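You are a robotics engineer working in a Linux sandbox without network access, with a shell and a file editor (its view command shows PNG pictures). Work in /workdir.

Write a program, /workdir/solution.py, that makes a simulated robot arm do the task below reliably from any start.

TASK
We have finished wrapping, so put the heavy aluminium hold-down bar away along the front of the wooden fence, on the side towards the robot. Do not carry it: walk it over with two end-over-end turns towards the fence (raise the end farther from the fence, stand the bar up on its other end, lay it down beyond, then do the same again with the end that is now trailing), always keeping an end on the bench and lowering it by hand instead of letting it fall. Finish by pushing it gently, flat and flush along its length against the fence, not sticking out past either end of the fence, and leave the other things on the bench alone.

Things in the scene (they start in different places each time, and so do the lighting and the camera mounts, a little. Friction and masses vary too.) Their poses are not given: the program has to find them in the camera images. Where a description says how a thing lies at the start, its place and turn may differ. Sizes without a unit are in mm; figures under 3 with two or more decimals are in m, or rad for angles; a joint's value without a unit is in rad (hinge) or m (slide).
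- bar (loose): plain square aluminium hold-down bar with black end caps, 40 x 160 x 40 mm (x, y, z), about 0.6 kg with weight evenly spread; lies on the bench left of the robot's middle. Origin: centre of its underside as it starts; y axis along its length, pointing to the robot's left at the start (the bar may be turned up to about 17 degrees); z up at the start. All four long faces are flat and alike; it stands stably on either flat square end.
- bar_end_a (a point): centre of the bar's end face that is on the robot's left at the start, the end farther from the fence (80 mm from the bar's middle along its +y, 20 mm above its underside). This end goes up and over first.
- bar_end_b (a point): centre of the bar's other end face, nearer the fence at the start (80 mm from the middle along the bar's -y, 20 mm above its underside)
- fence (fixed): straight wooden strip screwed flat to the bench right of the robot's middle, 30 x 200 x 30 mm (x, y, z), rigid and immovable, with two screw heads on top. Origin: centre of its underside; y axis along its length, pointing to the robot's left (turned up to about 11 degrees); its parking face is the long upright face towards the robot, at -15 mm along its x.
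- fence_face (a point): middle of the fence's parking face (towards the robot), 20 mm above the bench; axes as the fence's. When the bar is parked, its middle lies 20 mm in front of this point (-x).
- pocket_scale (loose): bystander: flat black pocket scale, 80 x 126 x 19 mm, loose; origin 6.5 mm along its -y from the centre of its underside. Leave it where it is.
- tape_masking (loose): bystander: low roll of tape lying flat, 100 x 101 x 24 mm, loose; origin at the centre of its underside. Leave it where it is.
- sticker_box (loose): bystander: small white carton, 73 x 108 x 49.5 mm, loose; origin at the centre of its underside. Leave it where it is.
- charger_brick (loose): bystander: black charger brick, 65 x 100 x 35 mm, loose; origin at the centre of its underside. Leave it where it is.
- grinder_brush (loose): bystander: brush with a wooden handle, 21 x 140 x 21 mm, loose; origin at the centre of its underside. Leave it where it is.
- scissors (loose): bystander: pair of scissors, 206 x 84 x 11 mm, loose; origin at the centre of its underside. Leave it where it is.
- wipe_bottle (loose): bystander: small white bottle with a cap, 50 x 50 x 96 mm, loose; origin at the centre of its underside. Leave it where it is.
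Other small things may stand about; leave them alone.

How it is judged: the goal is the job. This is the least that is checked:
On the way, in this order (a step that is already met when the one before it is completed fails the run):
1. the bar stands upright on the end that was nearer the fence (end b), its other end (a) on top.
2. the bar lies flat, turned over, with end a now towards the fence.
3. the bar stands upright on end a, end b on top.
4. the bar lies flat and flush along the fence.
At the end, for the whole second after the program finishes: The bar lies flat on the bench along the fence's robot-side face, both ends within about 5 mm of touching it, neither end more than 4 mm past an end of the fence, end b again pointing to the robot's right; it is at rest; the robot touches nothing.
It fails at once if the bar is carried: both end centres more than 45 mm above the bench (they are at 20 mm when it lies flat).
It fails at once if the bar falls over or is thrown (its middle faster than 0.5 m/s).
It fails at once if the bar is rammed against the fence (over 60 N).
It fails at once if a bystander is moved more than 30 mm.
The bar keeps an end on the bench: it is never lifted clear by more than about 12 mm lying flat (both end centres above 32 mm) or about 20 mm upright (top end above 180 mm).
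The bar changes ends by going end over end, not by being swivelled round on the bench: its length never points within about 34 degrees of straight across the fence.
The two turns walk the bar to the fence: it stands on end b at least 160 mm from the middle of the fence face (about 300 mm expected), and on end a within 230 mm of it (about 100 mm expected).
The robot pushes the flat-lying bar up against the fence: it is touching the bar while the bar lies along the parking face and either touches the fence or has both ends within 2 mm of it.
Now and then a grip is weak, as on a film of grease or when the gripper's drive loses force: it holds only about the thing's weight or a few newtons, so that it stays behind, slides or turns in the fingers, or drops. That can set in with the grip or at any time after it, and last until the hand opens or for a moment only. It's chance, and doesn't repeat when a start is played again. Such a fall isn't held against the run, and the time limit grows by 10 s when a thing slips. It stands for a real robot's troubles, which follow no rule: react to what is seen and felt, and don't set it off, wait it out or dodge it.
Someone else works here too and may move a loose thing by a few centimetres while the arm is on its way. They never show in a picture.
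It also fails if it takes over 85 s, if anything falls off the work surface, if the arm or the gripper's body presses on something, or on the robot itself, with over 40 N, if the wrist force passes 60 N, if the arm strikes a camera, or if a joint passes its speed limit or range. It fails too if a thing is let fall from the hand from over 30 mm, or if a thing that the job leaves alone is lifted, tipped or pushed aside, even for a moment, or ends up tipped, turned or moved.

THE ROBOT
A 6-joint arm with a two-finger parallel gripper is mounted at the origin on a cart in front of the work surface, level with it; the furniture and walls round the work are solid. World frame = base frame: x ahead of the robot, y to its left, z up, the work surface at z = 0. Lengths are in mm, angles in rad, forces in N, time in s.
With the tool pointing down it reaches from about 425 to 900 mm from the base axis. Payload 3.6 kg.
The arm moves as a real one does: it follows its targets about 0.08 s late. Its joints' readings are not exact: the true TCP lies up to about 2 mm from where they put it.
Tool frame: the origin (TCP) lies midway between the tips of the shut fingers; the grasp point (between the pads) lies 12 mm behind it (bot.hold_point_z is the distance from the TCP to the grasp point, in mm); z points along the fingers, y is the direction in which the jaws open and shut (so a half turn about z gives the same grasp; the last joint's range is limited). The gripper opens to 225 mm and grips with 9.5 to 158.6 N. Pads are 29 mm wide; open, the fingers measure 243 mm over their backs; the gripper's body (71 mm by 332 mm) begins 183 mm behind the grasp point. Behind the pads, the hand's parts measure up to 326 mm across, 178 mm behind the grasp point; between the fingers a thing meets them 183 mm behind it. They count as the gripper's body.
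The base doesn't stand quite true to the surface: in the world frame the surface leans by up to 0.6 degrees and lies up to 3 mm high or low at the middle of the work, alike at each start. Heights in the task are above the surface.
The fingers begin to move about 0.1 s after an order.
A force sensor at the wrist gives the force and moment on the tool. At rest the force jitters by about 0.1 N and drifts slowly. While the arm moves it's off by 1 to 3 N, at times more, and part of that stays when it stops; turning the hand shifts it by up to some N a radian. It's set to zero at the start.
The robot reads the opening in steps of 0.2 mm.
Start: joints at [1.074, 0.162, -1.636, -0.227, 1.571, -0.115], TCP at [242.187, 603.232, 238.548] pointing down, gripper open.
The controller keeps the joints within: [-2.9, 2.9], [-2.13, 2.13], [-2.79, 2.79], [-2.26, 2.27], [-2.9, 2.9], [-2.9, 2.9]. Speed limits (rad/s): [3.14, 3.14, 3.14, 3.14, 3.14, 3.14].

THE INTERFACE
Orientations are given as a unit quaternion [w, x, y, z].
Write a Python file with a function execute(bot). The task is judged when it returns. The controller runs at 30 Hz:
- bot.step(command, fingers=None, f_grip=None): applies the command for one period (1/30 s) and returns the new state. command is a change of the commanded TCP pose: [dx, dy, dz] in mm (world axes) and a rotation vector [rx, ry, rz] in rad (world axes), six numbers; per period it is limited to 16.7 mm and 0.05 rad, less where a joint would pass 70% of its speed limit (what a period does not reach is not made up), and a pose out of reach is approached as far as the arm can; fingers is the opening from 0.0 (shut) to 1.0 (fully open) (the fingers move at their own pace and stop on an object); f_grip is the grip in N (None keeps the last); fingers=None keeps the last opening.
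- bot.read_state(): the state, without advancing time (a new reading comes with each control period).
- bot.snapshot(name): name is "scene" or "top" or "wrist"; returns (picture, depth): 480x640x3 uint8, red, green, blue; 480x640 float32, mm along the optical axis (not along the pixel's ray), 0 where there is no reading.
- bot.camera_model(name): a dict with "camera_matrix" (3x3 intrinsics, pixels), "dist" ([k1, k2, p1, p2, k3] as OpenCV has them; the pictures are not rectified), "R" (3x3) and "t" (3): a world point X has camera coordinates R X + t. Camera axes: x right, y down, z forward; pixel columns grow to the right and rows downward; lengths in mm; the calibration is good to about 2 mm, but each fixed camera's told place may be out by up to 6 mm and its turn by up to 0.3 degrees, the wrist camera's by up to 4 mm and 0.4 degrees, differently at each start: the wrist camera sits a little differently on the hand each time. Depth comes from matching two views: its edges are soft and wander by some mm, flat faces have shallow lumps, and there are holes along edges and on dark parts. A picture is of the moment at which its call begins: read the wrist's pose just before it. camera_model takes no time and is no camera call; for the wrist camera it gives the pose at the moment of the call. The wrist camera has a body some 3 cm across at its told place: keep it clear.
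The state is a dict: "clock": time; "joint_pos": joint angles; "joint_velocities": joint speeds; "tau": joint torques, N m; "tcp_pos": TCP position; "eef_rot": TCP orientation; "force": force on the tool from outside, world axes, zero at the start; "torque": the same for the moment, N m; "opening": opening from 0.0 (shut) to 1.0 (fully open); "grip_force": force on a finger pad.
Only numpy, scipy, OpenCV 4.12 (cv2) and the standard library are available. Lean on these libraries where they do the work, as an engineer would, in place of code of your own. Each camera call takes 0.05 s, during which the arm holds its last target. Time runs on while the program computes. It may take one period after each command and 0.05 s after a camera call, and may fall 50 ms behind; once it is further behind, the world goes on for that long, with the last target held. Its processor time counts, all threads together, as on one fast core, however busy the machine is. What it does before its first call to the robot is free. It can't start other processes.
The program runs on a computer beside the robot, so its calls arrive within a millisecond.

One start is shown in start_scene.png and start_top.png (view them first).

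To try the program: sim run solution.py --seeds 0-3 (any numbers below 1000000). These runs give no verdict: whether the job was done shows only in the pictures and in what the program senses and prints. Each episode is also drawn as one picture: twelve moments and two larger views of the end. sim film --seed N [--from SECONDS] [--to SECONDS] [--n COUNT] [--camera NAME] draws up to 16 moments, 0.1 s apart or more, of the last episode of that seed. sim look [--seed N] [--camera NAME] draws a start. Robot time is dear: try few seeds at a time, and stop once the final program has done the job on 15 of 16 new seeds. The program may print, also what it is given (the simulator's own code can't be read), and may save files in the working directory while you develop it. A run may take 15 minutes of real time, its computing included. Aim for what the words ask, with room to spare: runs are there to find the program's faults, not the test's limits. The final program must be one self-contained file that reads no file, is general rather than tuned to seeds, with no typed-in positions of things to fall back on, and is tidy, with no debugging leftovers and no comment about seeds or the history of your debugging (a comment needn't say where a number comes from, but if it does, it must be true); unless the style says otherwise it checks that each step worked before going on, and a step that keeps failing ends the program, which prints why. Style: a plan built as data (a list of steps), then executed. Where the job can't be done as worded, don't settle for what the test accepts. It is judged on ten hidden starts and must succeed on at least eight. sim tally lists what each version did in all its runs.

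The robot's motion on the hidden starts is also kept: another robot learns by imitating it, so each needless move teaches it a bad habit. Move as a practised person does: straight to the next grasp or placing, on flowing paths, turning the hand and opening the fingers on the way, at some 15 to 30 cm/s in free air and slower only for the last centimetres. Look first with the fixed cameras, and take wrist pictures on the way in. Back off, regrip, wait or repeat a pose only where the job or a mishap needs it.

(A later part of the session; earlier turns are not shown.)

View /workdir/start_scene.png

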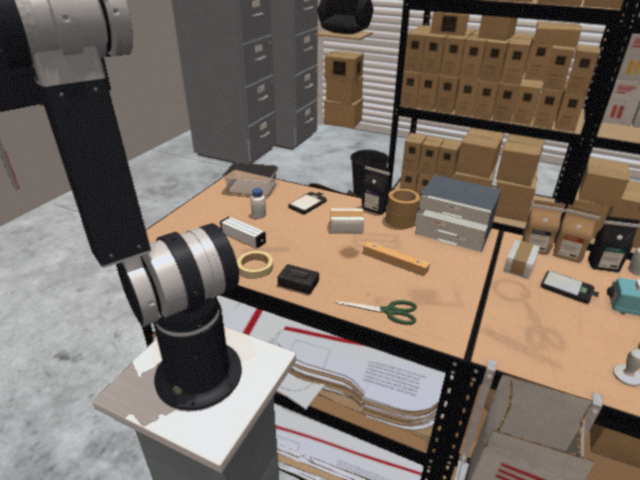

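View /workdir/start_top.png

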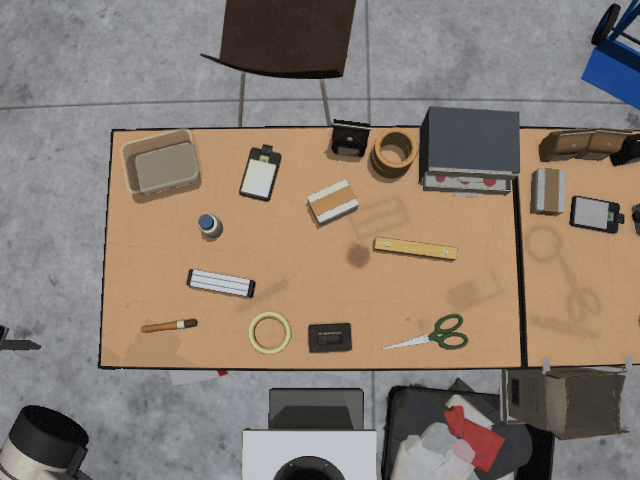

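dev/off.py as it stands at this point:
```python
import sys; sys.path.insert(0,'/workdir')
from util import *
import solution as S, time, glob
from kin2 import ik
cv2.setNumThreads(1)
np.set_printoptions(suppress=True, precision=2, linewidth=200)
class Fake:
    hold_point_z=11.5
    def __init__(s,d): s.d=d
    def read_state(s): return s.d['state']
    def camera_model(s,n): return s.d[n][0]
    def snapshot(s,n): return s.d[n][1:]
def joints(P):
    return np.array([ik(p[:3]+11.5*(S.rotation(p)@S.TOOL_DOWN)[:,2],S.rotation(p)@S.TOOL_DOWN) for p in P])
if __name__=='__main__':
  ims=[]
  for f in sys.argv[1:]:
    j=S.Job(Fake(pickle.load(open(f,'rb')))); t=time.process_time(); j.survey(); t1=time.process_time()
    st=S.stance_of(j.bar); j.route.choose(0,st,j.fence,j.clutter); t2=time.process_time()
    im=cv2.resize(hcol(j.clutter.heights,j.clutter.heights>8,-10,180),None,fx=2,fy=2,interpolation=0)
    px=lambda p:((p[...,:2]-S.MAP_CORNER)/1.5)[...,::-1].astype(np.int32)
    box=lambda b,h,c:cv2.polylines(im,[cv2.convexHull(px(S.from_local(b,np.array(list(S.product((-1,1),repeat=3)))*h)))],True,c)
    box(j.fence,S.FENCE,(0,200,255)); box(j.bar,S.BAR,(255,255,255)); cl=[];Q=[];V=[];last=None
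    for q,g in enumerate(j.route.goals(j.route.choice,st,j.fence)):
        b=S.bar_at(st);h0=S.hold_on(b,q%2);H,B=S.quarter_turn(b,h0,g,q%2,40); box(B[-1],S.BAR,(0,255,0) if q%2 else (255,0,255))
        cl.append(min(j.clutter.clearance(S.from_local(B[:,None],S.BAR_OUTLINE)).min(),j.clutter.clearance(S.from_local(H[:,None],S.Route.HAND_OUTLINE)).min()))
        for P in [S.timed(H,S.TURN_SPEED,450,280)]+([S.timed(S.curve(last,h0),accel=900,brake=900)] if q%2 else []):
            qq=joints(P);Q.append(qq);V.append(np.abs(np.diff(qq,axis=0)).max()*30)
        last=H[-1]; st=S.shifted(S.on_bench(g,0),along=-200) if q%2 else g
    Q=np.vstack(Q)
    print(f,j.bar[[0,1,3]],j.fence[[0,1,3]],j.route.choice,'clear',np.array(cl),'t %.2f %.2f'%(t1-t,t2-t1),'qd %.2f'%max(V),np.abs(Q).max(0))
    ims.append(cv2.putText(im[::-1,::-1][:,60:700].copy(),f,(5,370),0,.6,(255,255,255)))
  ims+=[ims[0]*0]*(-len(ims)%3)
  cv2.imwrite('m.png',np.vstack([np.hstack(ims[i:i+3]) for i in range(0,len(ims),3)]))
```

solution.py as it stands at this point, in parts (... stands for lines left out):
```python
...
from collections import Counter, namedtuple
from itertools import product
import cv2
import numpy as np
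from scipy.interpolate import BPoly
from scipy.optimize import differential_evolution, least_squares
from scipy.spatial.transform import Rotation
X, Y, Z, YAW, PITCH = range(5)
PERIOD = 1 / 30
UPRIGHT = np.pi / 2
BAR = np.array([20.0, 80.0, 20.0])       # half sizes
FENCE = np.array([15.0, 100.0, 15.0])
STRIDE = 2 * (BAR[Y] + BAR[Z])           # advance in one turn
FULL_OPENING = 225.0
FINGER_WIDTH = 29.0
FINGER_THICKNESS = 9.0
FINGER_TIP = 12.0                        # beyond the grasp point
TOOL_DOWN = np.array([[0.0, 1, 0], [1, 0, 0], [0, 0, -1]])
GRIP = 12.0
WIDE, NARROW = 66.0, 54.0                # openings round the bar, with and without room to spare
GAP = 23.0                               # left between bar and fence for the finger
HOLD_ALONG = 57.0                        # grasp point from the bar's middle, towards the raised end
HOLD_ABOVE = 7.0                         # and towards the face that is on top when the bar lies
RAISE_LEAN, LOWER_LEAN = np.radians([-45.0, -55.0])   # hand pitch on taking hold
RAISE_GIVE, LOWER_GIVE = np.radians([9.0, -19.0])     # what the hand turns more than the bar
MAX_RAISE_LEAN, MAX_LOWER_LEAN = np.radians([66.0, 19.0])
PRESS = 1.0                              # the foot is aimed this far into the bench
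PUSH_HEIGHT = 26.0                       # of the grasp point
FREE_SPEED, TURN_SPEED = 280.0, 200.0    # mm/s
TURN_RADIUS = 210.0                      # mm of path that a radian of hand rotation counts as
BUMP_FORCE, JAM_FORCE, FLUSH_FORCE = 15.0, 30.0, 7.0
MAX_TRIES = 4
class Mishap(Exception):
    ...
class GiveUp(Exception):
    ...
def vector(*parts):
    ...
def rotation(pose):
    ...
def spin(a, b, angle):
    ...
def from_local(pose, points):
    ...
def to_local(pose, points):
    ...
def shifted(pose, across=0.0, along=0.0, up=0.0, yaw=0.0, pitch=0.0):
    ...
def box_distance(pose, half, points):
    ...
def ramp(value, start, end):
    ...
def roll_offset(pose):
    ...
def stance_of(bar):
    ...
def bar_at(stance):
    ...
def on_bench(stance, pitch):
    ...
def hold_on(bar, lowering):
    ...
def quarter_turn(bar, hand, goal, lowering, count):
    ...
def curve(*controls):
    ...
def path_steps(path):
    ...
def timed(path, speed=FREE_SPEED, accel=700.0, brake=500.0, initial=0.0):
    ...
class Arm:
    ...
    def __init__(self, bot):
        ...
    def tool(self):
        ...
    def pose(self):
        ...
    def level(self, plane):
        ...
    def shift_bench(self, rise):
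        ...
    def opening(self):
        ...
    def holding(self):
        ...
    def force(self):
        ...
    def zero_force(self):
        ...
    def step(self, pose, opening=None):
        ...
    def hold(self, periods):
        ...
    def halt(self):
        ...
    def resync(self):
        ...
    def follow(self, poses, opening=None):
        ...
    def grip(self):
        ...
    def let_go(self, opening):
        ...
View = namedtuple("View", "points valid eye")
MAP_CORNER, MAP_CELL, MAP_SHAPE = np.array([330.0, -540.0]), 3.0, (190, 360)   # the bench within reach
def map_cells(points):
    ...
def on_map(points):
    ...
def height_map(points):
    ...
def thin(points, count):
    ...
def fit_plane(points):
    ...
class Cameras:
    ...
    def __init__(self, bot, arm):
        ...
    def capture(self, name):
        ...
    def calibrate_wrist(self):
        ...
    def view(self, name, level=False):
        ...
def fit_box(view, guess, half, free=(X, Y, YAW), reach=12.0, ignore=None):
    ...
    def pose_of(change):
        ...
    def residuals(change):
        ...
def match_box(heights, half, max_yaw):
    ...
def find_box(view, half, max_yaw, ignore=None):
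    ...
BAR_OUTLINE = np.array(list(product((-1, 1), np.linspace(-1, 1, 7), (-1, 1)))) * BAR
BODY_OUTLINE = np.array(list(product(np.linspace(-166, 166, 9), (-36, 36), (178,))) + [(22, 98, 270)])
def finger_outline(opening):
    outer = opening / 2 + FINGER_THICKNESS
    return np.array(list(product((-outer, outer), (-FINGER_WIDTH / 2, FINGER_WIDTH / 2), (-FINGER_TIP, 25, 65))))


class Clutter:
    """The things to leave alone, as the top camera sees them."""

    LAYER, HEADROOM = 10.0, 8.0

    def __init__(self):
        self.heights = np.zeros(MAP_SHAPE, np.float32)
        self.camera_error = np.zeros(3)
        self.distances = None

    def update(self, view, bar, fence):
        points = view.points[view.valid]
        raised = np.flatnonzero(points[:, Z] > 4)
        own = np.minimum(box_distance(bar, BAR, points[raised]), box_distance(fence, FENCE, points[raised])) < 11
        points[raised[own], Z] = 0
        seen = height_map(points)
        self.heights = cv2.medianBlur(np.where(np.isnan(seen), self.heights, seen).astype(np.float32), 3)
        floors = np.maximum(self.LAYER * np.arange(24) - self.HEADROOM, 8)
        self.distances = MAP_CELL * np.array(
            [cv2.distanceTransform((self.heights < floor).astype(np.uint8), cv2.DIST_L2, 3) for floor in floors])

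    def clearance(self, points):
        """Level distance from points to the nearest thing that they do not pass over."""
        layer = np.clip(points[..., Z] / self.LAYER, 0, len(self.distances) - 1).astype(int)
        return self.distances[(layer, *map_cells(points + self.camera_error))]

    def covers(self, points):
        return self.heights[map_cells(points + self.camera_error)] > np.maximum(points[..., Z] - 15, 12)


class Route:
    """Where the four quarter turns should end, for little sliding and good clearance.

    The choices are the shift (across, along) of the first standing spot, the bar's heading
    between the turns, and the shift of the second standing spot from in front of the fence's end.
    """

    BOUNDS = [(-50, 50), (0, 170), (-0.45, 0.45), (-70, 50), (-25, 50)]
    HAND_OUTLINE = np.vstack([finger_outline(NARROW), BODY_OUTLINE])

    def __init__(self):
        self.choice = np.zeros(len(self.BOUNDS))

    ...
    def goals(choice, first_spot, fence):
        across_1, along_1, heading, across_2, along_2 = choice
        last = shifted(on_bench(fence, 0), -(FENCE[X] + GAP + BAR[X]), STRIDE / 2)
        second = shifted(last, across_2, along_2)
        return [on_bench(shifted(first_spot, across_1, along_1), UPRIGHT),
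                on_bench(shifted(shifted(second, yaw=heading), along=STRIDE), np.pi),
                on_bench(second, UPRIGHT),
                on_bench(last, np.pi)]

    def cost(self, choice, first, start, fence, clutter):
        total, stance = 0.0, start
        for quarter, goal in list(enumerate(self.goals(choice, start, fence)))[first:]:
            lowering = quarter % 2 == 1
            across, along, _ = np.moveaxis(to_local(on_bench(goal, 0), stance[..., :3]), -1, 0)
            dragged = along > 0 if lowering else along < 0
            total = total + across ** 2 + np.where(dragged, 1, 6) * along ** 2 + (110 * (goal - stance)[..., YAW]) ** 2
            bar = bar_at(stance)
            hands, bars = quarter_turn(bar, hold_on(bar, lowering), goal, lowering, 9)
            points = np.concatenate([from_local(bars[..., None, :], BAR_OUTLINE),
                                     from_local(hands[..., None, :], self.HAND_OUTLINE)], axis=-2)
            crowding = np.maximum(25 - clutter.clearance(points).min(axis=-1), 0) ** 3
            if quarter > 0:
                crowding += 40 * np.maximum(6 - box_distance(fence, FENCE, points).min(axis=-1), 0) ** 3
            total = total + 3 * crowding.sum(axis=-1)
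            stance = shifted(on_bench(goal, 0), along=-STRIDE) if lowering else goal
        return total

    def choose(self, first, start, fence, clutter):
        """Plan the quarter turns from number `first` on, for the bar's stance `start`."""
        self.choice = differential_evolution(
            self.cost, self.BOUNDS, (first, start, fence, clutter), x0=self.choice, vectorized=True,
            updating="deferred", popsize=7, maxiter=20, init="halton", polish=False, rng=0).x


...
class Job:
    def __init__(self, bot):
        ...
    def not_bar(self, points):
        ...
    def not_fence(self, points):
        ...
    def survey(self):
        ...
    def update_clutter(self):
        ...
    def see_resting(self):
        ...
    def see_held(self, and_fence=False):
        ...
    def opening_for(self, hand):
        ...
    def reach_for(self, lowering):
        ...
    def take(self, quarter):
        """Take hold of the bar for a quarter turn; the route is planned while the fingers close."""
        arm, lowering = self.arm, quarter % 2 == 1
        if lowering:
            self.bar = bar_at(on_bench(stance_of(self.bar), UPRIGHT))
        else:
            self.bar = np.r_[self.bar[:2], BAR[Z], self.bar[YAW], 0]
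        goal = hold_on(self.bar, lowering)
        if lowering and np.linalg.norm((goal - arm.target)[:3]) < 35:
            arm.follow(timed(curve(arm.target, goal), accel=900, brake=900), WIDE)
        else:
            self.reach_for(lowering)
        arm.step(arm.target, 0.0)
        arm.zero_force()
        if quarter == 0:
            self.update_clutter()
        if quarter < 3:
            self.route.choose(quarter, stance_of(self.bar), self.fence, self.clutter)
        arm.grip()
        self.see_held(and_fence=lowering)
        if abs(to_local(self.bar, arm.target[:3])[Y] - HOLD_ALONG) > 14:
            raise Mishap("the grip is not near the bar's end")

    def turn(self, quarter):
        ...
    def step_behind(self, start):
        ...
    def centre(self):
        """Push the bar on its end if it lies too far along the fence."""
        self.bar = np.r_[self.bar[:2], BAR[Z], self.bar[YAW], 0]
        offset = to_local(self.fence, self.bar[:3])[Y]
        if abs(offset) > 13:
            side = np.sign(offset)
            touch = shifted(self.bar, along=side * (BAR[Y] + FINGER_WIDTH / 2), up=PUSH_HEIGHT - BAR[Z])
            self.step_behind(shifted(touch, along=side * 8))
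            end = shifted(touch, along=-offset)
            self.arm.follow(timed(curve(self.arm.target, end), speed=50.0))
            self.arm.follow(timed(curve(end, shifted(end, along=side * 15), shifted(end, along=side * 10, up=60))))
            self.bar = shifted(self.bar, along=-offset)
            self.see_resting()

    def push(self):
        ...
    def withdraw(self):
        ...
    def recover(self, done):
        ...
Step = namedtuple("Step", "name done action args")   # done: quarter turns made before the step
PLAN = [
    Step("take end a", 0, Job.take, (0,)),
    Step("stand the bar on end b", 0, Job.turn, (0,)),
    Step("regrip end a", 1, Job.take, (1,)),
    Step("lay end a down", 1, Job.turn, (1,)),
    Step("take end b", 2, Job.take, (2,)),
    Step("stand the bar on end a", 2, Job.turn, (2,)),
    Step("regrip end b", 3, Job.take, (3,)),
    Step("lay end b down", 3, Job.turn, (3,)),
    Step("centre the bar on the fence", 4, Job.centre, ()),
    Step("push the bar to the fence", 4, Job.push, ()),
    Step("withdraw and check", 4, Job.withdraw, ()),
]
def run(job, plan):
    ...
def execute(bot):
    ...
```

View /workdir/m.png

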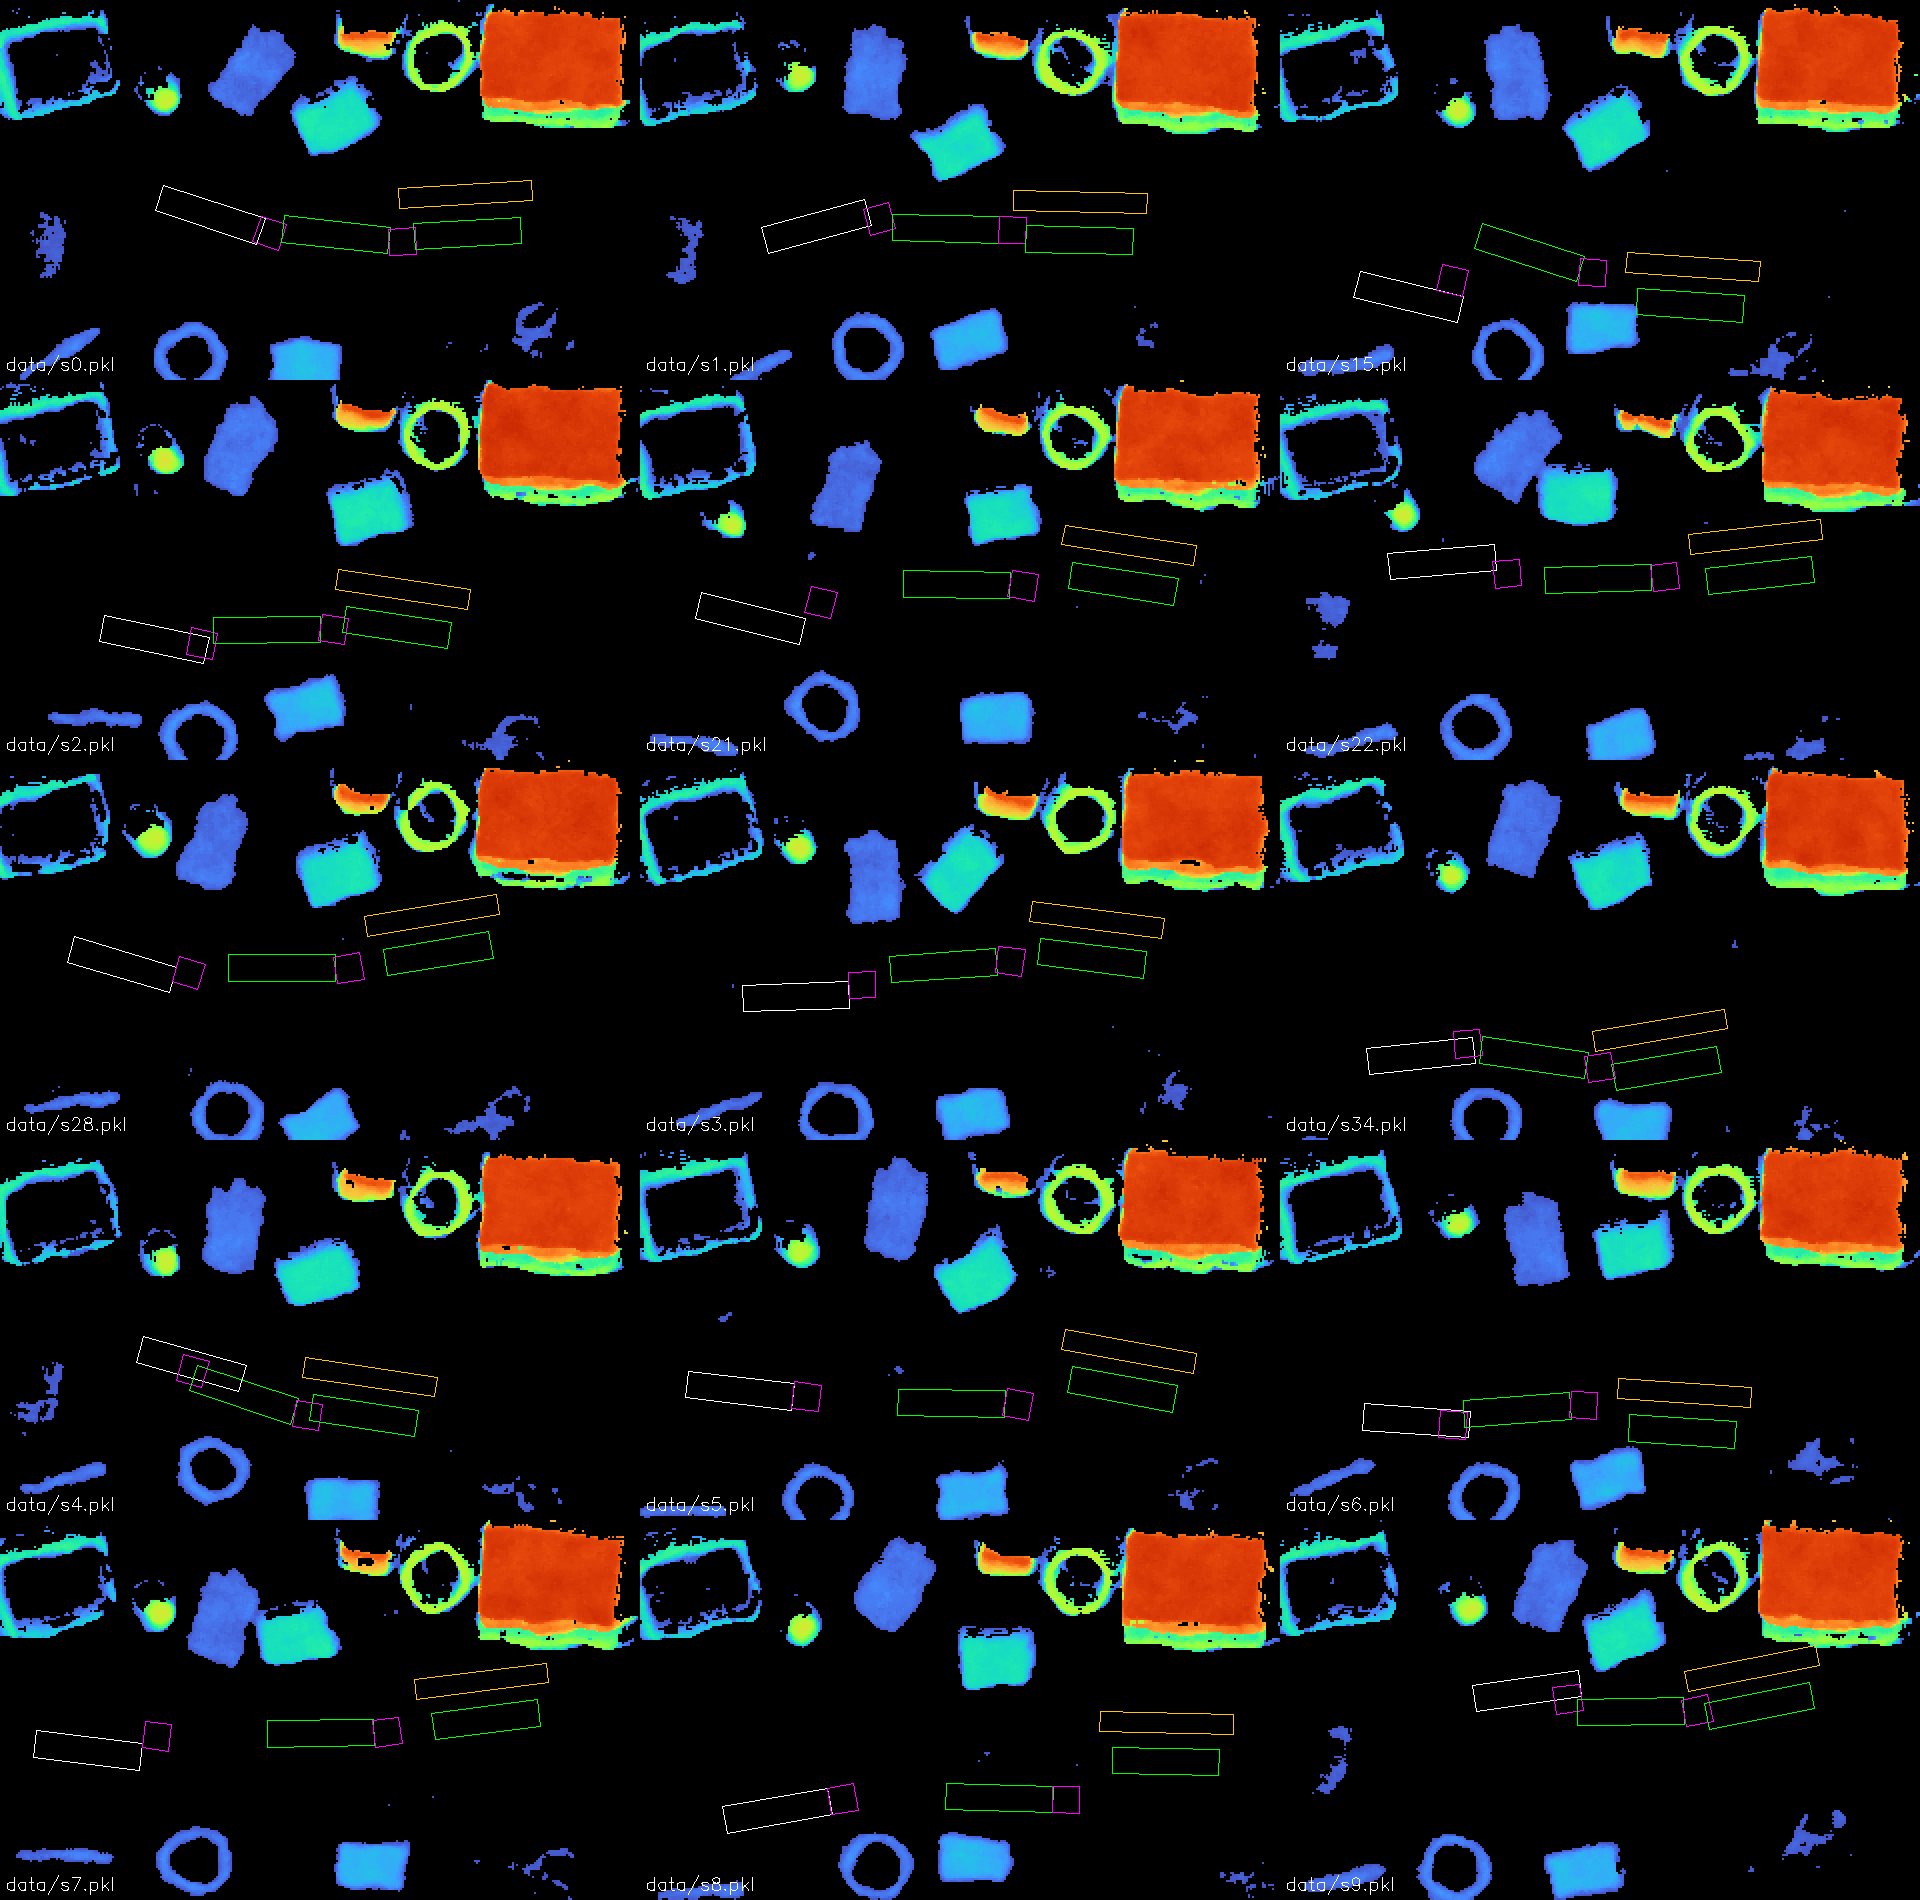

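```bash
cd /workdir; mv data/start_21780.pkl data/s32.pkl; mv data/start_6096.pkl data/s33.pkl
python3 - <<'E'
s=open('solution.py').read()
def rep(a,b):
    global s
    assert s.count(a)==1,a
    s=s.replace(a,b)
rep('''        floors = np.maximum(self.LAYER * np.arange(24) - self.HEADROOM, 8)
        self.distances = MAP_CELL * np.array(
            [cv2.distanceTransform((self.heights < floor).astype(np.uint8), cv2.DIST_L2, 3) for floor in floors])
''','''        _, labels, stats, _ = cv2.connectedComponentsWithStats((self.heights >= self.NOISE).astype(np.uint8))
        self.heights[stats[labels, cv2.CC_STAT_AREA] < 15] = 0
        floors = np.maximum(self.LAYER * np.arange(24) - self.HEADROOM, self.NOISE)
        cells = [cv2.distanceTransform((self.heights < floor).astype(np.uint8), cv2.DIST_L2, 3) for floor in floors]
        self.distances = MAP_CELL * np.minimum(cells, 100)
''')
rep("LAYER, HEADROOM = 10.0, 8.0","LAYER, HEADROOM, NOISE = 10.0, 8.0, 8.0")
rep('''    The choices are the shift (across, along) of the first standing spot, the bar's heading
    between the turns, and the shift of the second standing spot from in front of the fence's end.
''','''    The choices are the shift (across, along) of the first standing spot, the bar's heading
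    between the turns, the shift of the second standing spot from the place that would need no
    more sliding, and the shift of the laid-down bar from its usual place in front of the fence.
''')
rep("(-70, 50), (-25, 50)]","(-70, 50), (-25, 50), (0, 5), (-10, 10)]")
rep("across_2, along_2 = choice","across_2, along_2, across_3, along_3 = choice")
rep("-(FENCE[X] + GAP + BAR[X]), STRIDE / 2)","across_3 - (FENCE[X] + GAP + BAR[X]), along_3 + STRIDE / 2)")
rep("total, stance = 0.0, start","total, stance = 40 * (choice[-2:] ** 2).sum(axis=0), start")
rep("crowding += 40 * np.maximum(6 - box_distance(fence, FENCE, points).min(axis=-1), 0) ** 3","crowding += 30 * np.maximum(7 - box_distance(fence, FENCE, points).min(axis=-1), 0) ** 3")
rep("finger_outline(NARROW), BODY","finger_outline(NARROW - 4), BODY")
rep("popsize=7, maxiter=20","popsize=5, maxiter=22")
rep("abs(offset) > 13","abs(offset) > 15")
rep("goal), accel=900, brake=900), WIDE)","goal), 255.0, 900, 700), WIDE)")
open('solution.py','w').write(s)
E
sed -i 's/accel=900,brake=900/255.,900,700/' dev/off.py
OMP_NUM_THREADS=1 OPENBLAS_NUM_THREADS=1 python3 dev/off.py data/s{15,6,34,32,33,9}.pkl
cat > dev/scan.py <<'E'
from off import *
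for fx in (490,580,680):
  for fy in (-100,-220,-350):
    for yaw in (-.2,.2):
      f=np.array([fx,fy,15,yaw,0.]); g=S.Route.goals(np.array([0,0,0,0,-20,0,0.]),f,f); st=S.on_bench(g[2],0); o=[]
      for q in (2,3):
        b=S.bar_at(st);h0=S.hold_on(b,q%2);H,B=S.quarter_turn(b,h0,g[q],q%2,40)
        for P in ([S.timed(S.curve(last,h0),255.,900,700)] if q%2 else [])+[S.timed(H,S.TURN_SPEED,450,280)]:
            qq=joints(P);o.append((np.abs(qq).max(0),np.abs(np.diff(qq,axis=0)).max()*30))
        last=H[-1];st=g[q]
      print(fx,fy,yaw,np.max([a for a,b in o],0),np.array([b for a,b in o]))
E
python3 dev/scan.py
```

View /workdir/m.png

```text
data/s15.pkl [454.39 256.9   -0.24] [ 500.11 -169.31   -0.07] [17.94 53.23 -0.09 31.38 47.81  2.58  4.75] clear [39.35 16.43 20.06  0.  ] t 0.22 0.75 qd 1.63 [0.78 0.72 2.65 1.09 2.49 2.51]
data/s6.pkl [479.07 245.21  -0.07] [ 520.95 -157.02   -0.07] [ 3.58  5.33 -0.   11.8   4.43  4.34  6.38] clear [31.14 34.38 28.65 16.43] t 0.23 0.46 qd 1.45 [0.78 0.67 2.44 0.95 2.4  2.54]
data/s34.pkl [456.  238.8   0.1] [ 494.75 -120.04    0.17] [ 3.72 25.5  -0.32 12.08 -0.42  3.01 -5.12] clear [37.24 34.38 20.06 21.3 ] t 0.24 0.59 qd 1.36 [0.82 0.56 2.59 1.02 2.34 2.71]
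data/s32.pkl [607.32 296.24  -0.09] [ 664.63 -157.63    0.09] [-11.72   1.08  -0.08 -16.91  37.48   1.26   1.81] clear [44.22 22.92 34.38 43.08] t 0.30 0.48 qd 1.63 [0.69 0.97 2.2  0.86 2.47 2.54]
data/s33.pkl [462.46 317.72  -0.15] [ 646.8  -179.21    0.01] [ 40.03   2.26   0.16 -29.72  42.05   1.48   1.19] clear [54.06 54.92 87.68 93.79] t 0.26 0.41 qd 1.62 [0.8  0.8  2.51 0.99 2.48 2.51]
data/s9.pkl [643.25  79.08   0.14] [ 677.37 -257.8     0.2 ] [-23.3   35.89  -0.2    9.97 -11.71   0.47  -0.43] clear [22.16 22.92 24.16 42.22] t 0.23 0.54 qd 1.89 [0.71 0.85 2.3  1.41 2.27 2.71]
490 -100 -0.2 [0.83 0.5  2.48 0.84 2.28 2.47] [1.25 1.27 1.28]
490 -100 0.2 [0.74 0.3  2.6  0.97 2.07 2.74] [1.11 1.28 1.41]
490 -220 -0.2 [0.97 0.41 2.41 0.85 2.19 2.6 ] [1.14 1.3  1.26]
490 -220 0.2 [0.88 0.44 2.8  1.52 1.96 2.83] [1.17 1.4  1.15]
490 -350 -0.2 [1.08 0.48 2.43 1.07 2.11 2.69] [1.25 1.48 1.08]
490 -350 0.2 [0.99 1.05 2.96 2.79 1.88 2.91] [2.62 3.74 2.71]
580 -100 -0.2 [0.72 0.64 2.28 0.84 2.35 2.34] [1.09 1.31 1.31]
580 -100 0.2 [0.65 0.42 2.41 0.99 2.13 2.66] [1.22 1.43 1.14]
580 -220 -0.2 [0.86 0.55 2.19 0.8  2.27 2.49] [1.12 1.38 1.11]
580 -220 0.2 [0.78 0.59 2.57 1.43 2.04 2.77] [1.32 1.59 1.07]
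580 -350 -0.2 [0.97 0.58 2.18 0.94 2.19 2.6 ] [1.28 1.56 1.  ]
580 -350 0.2 [0.89 0.84 2.68 2.21 1.95 2.85] [1.55 2.27 1.67]
680 -100 -0.2 [0.61 0.81 2.03 0.78 2.4  2.21] [1.03 1.33 1.31]
680 -100 0.2 [0.57 0.61 2.16 0.94 2.19 2.59] [1.28 1.58 1.  ]
680 -220 -0.2 [0.75 0.71 1.92 0.71 2.33 2.38] [1.02 1.36 1.01]
680 -220 0.2 [0.69 0.78 2.3  1.3  2.1  2.7 ] [1.45 1.8  1.04]
680 -350 -0.2 [0.87 0.73 1.88 0.78 2.26 2.5 ] [1.24 1.62 0.98]
680 -350 0.2 [0.81  nan  nan  nan 2.02 2.78] [ nan  nan 1.29]
/workdir/dev/kin2.py:10: RuntimeWarning: invalid value encountered in arccos
  c=(u*u+v*v-429.4**2-344.54**2)/(2*429.4*344.54); el=np.arccos(c)
```

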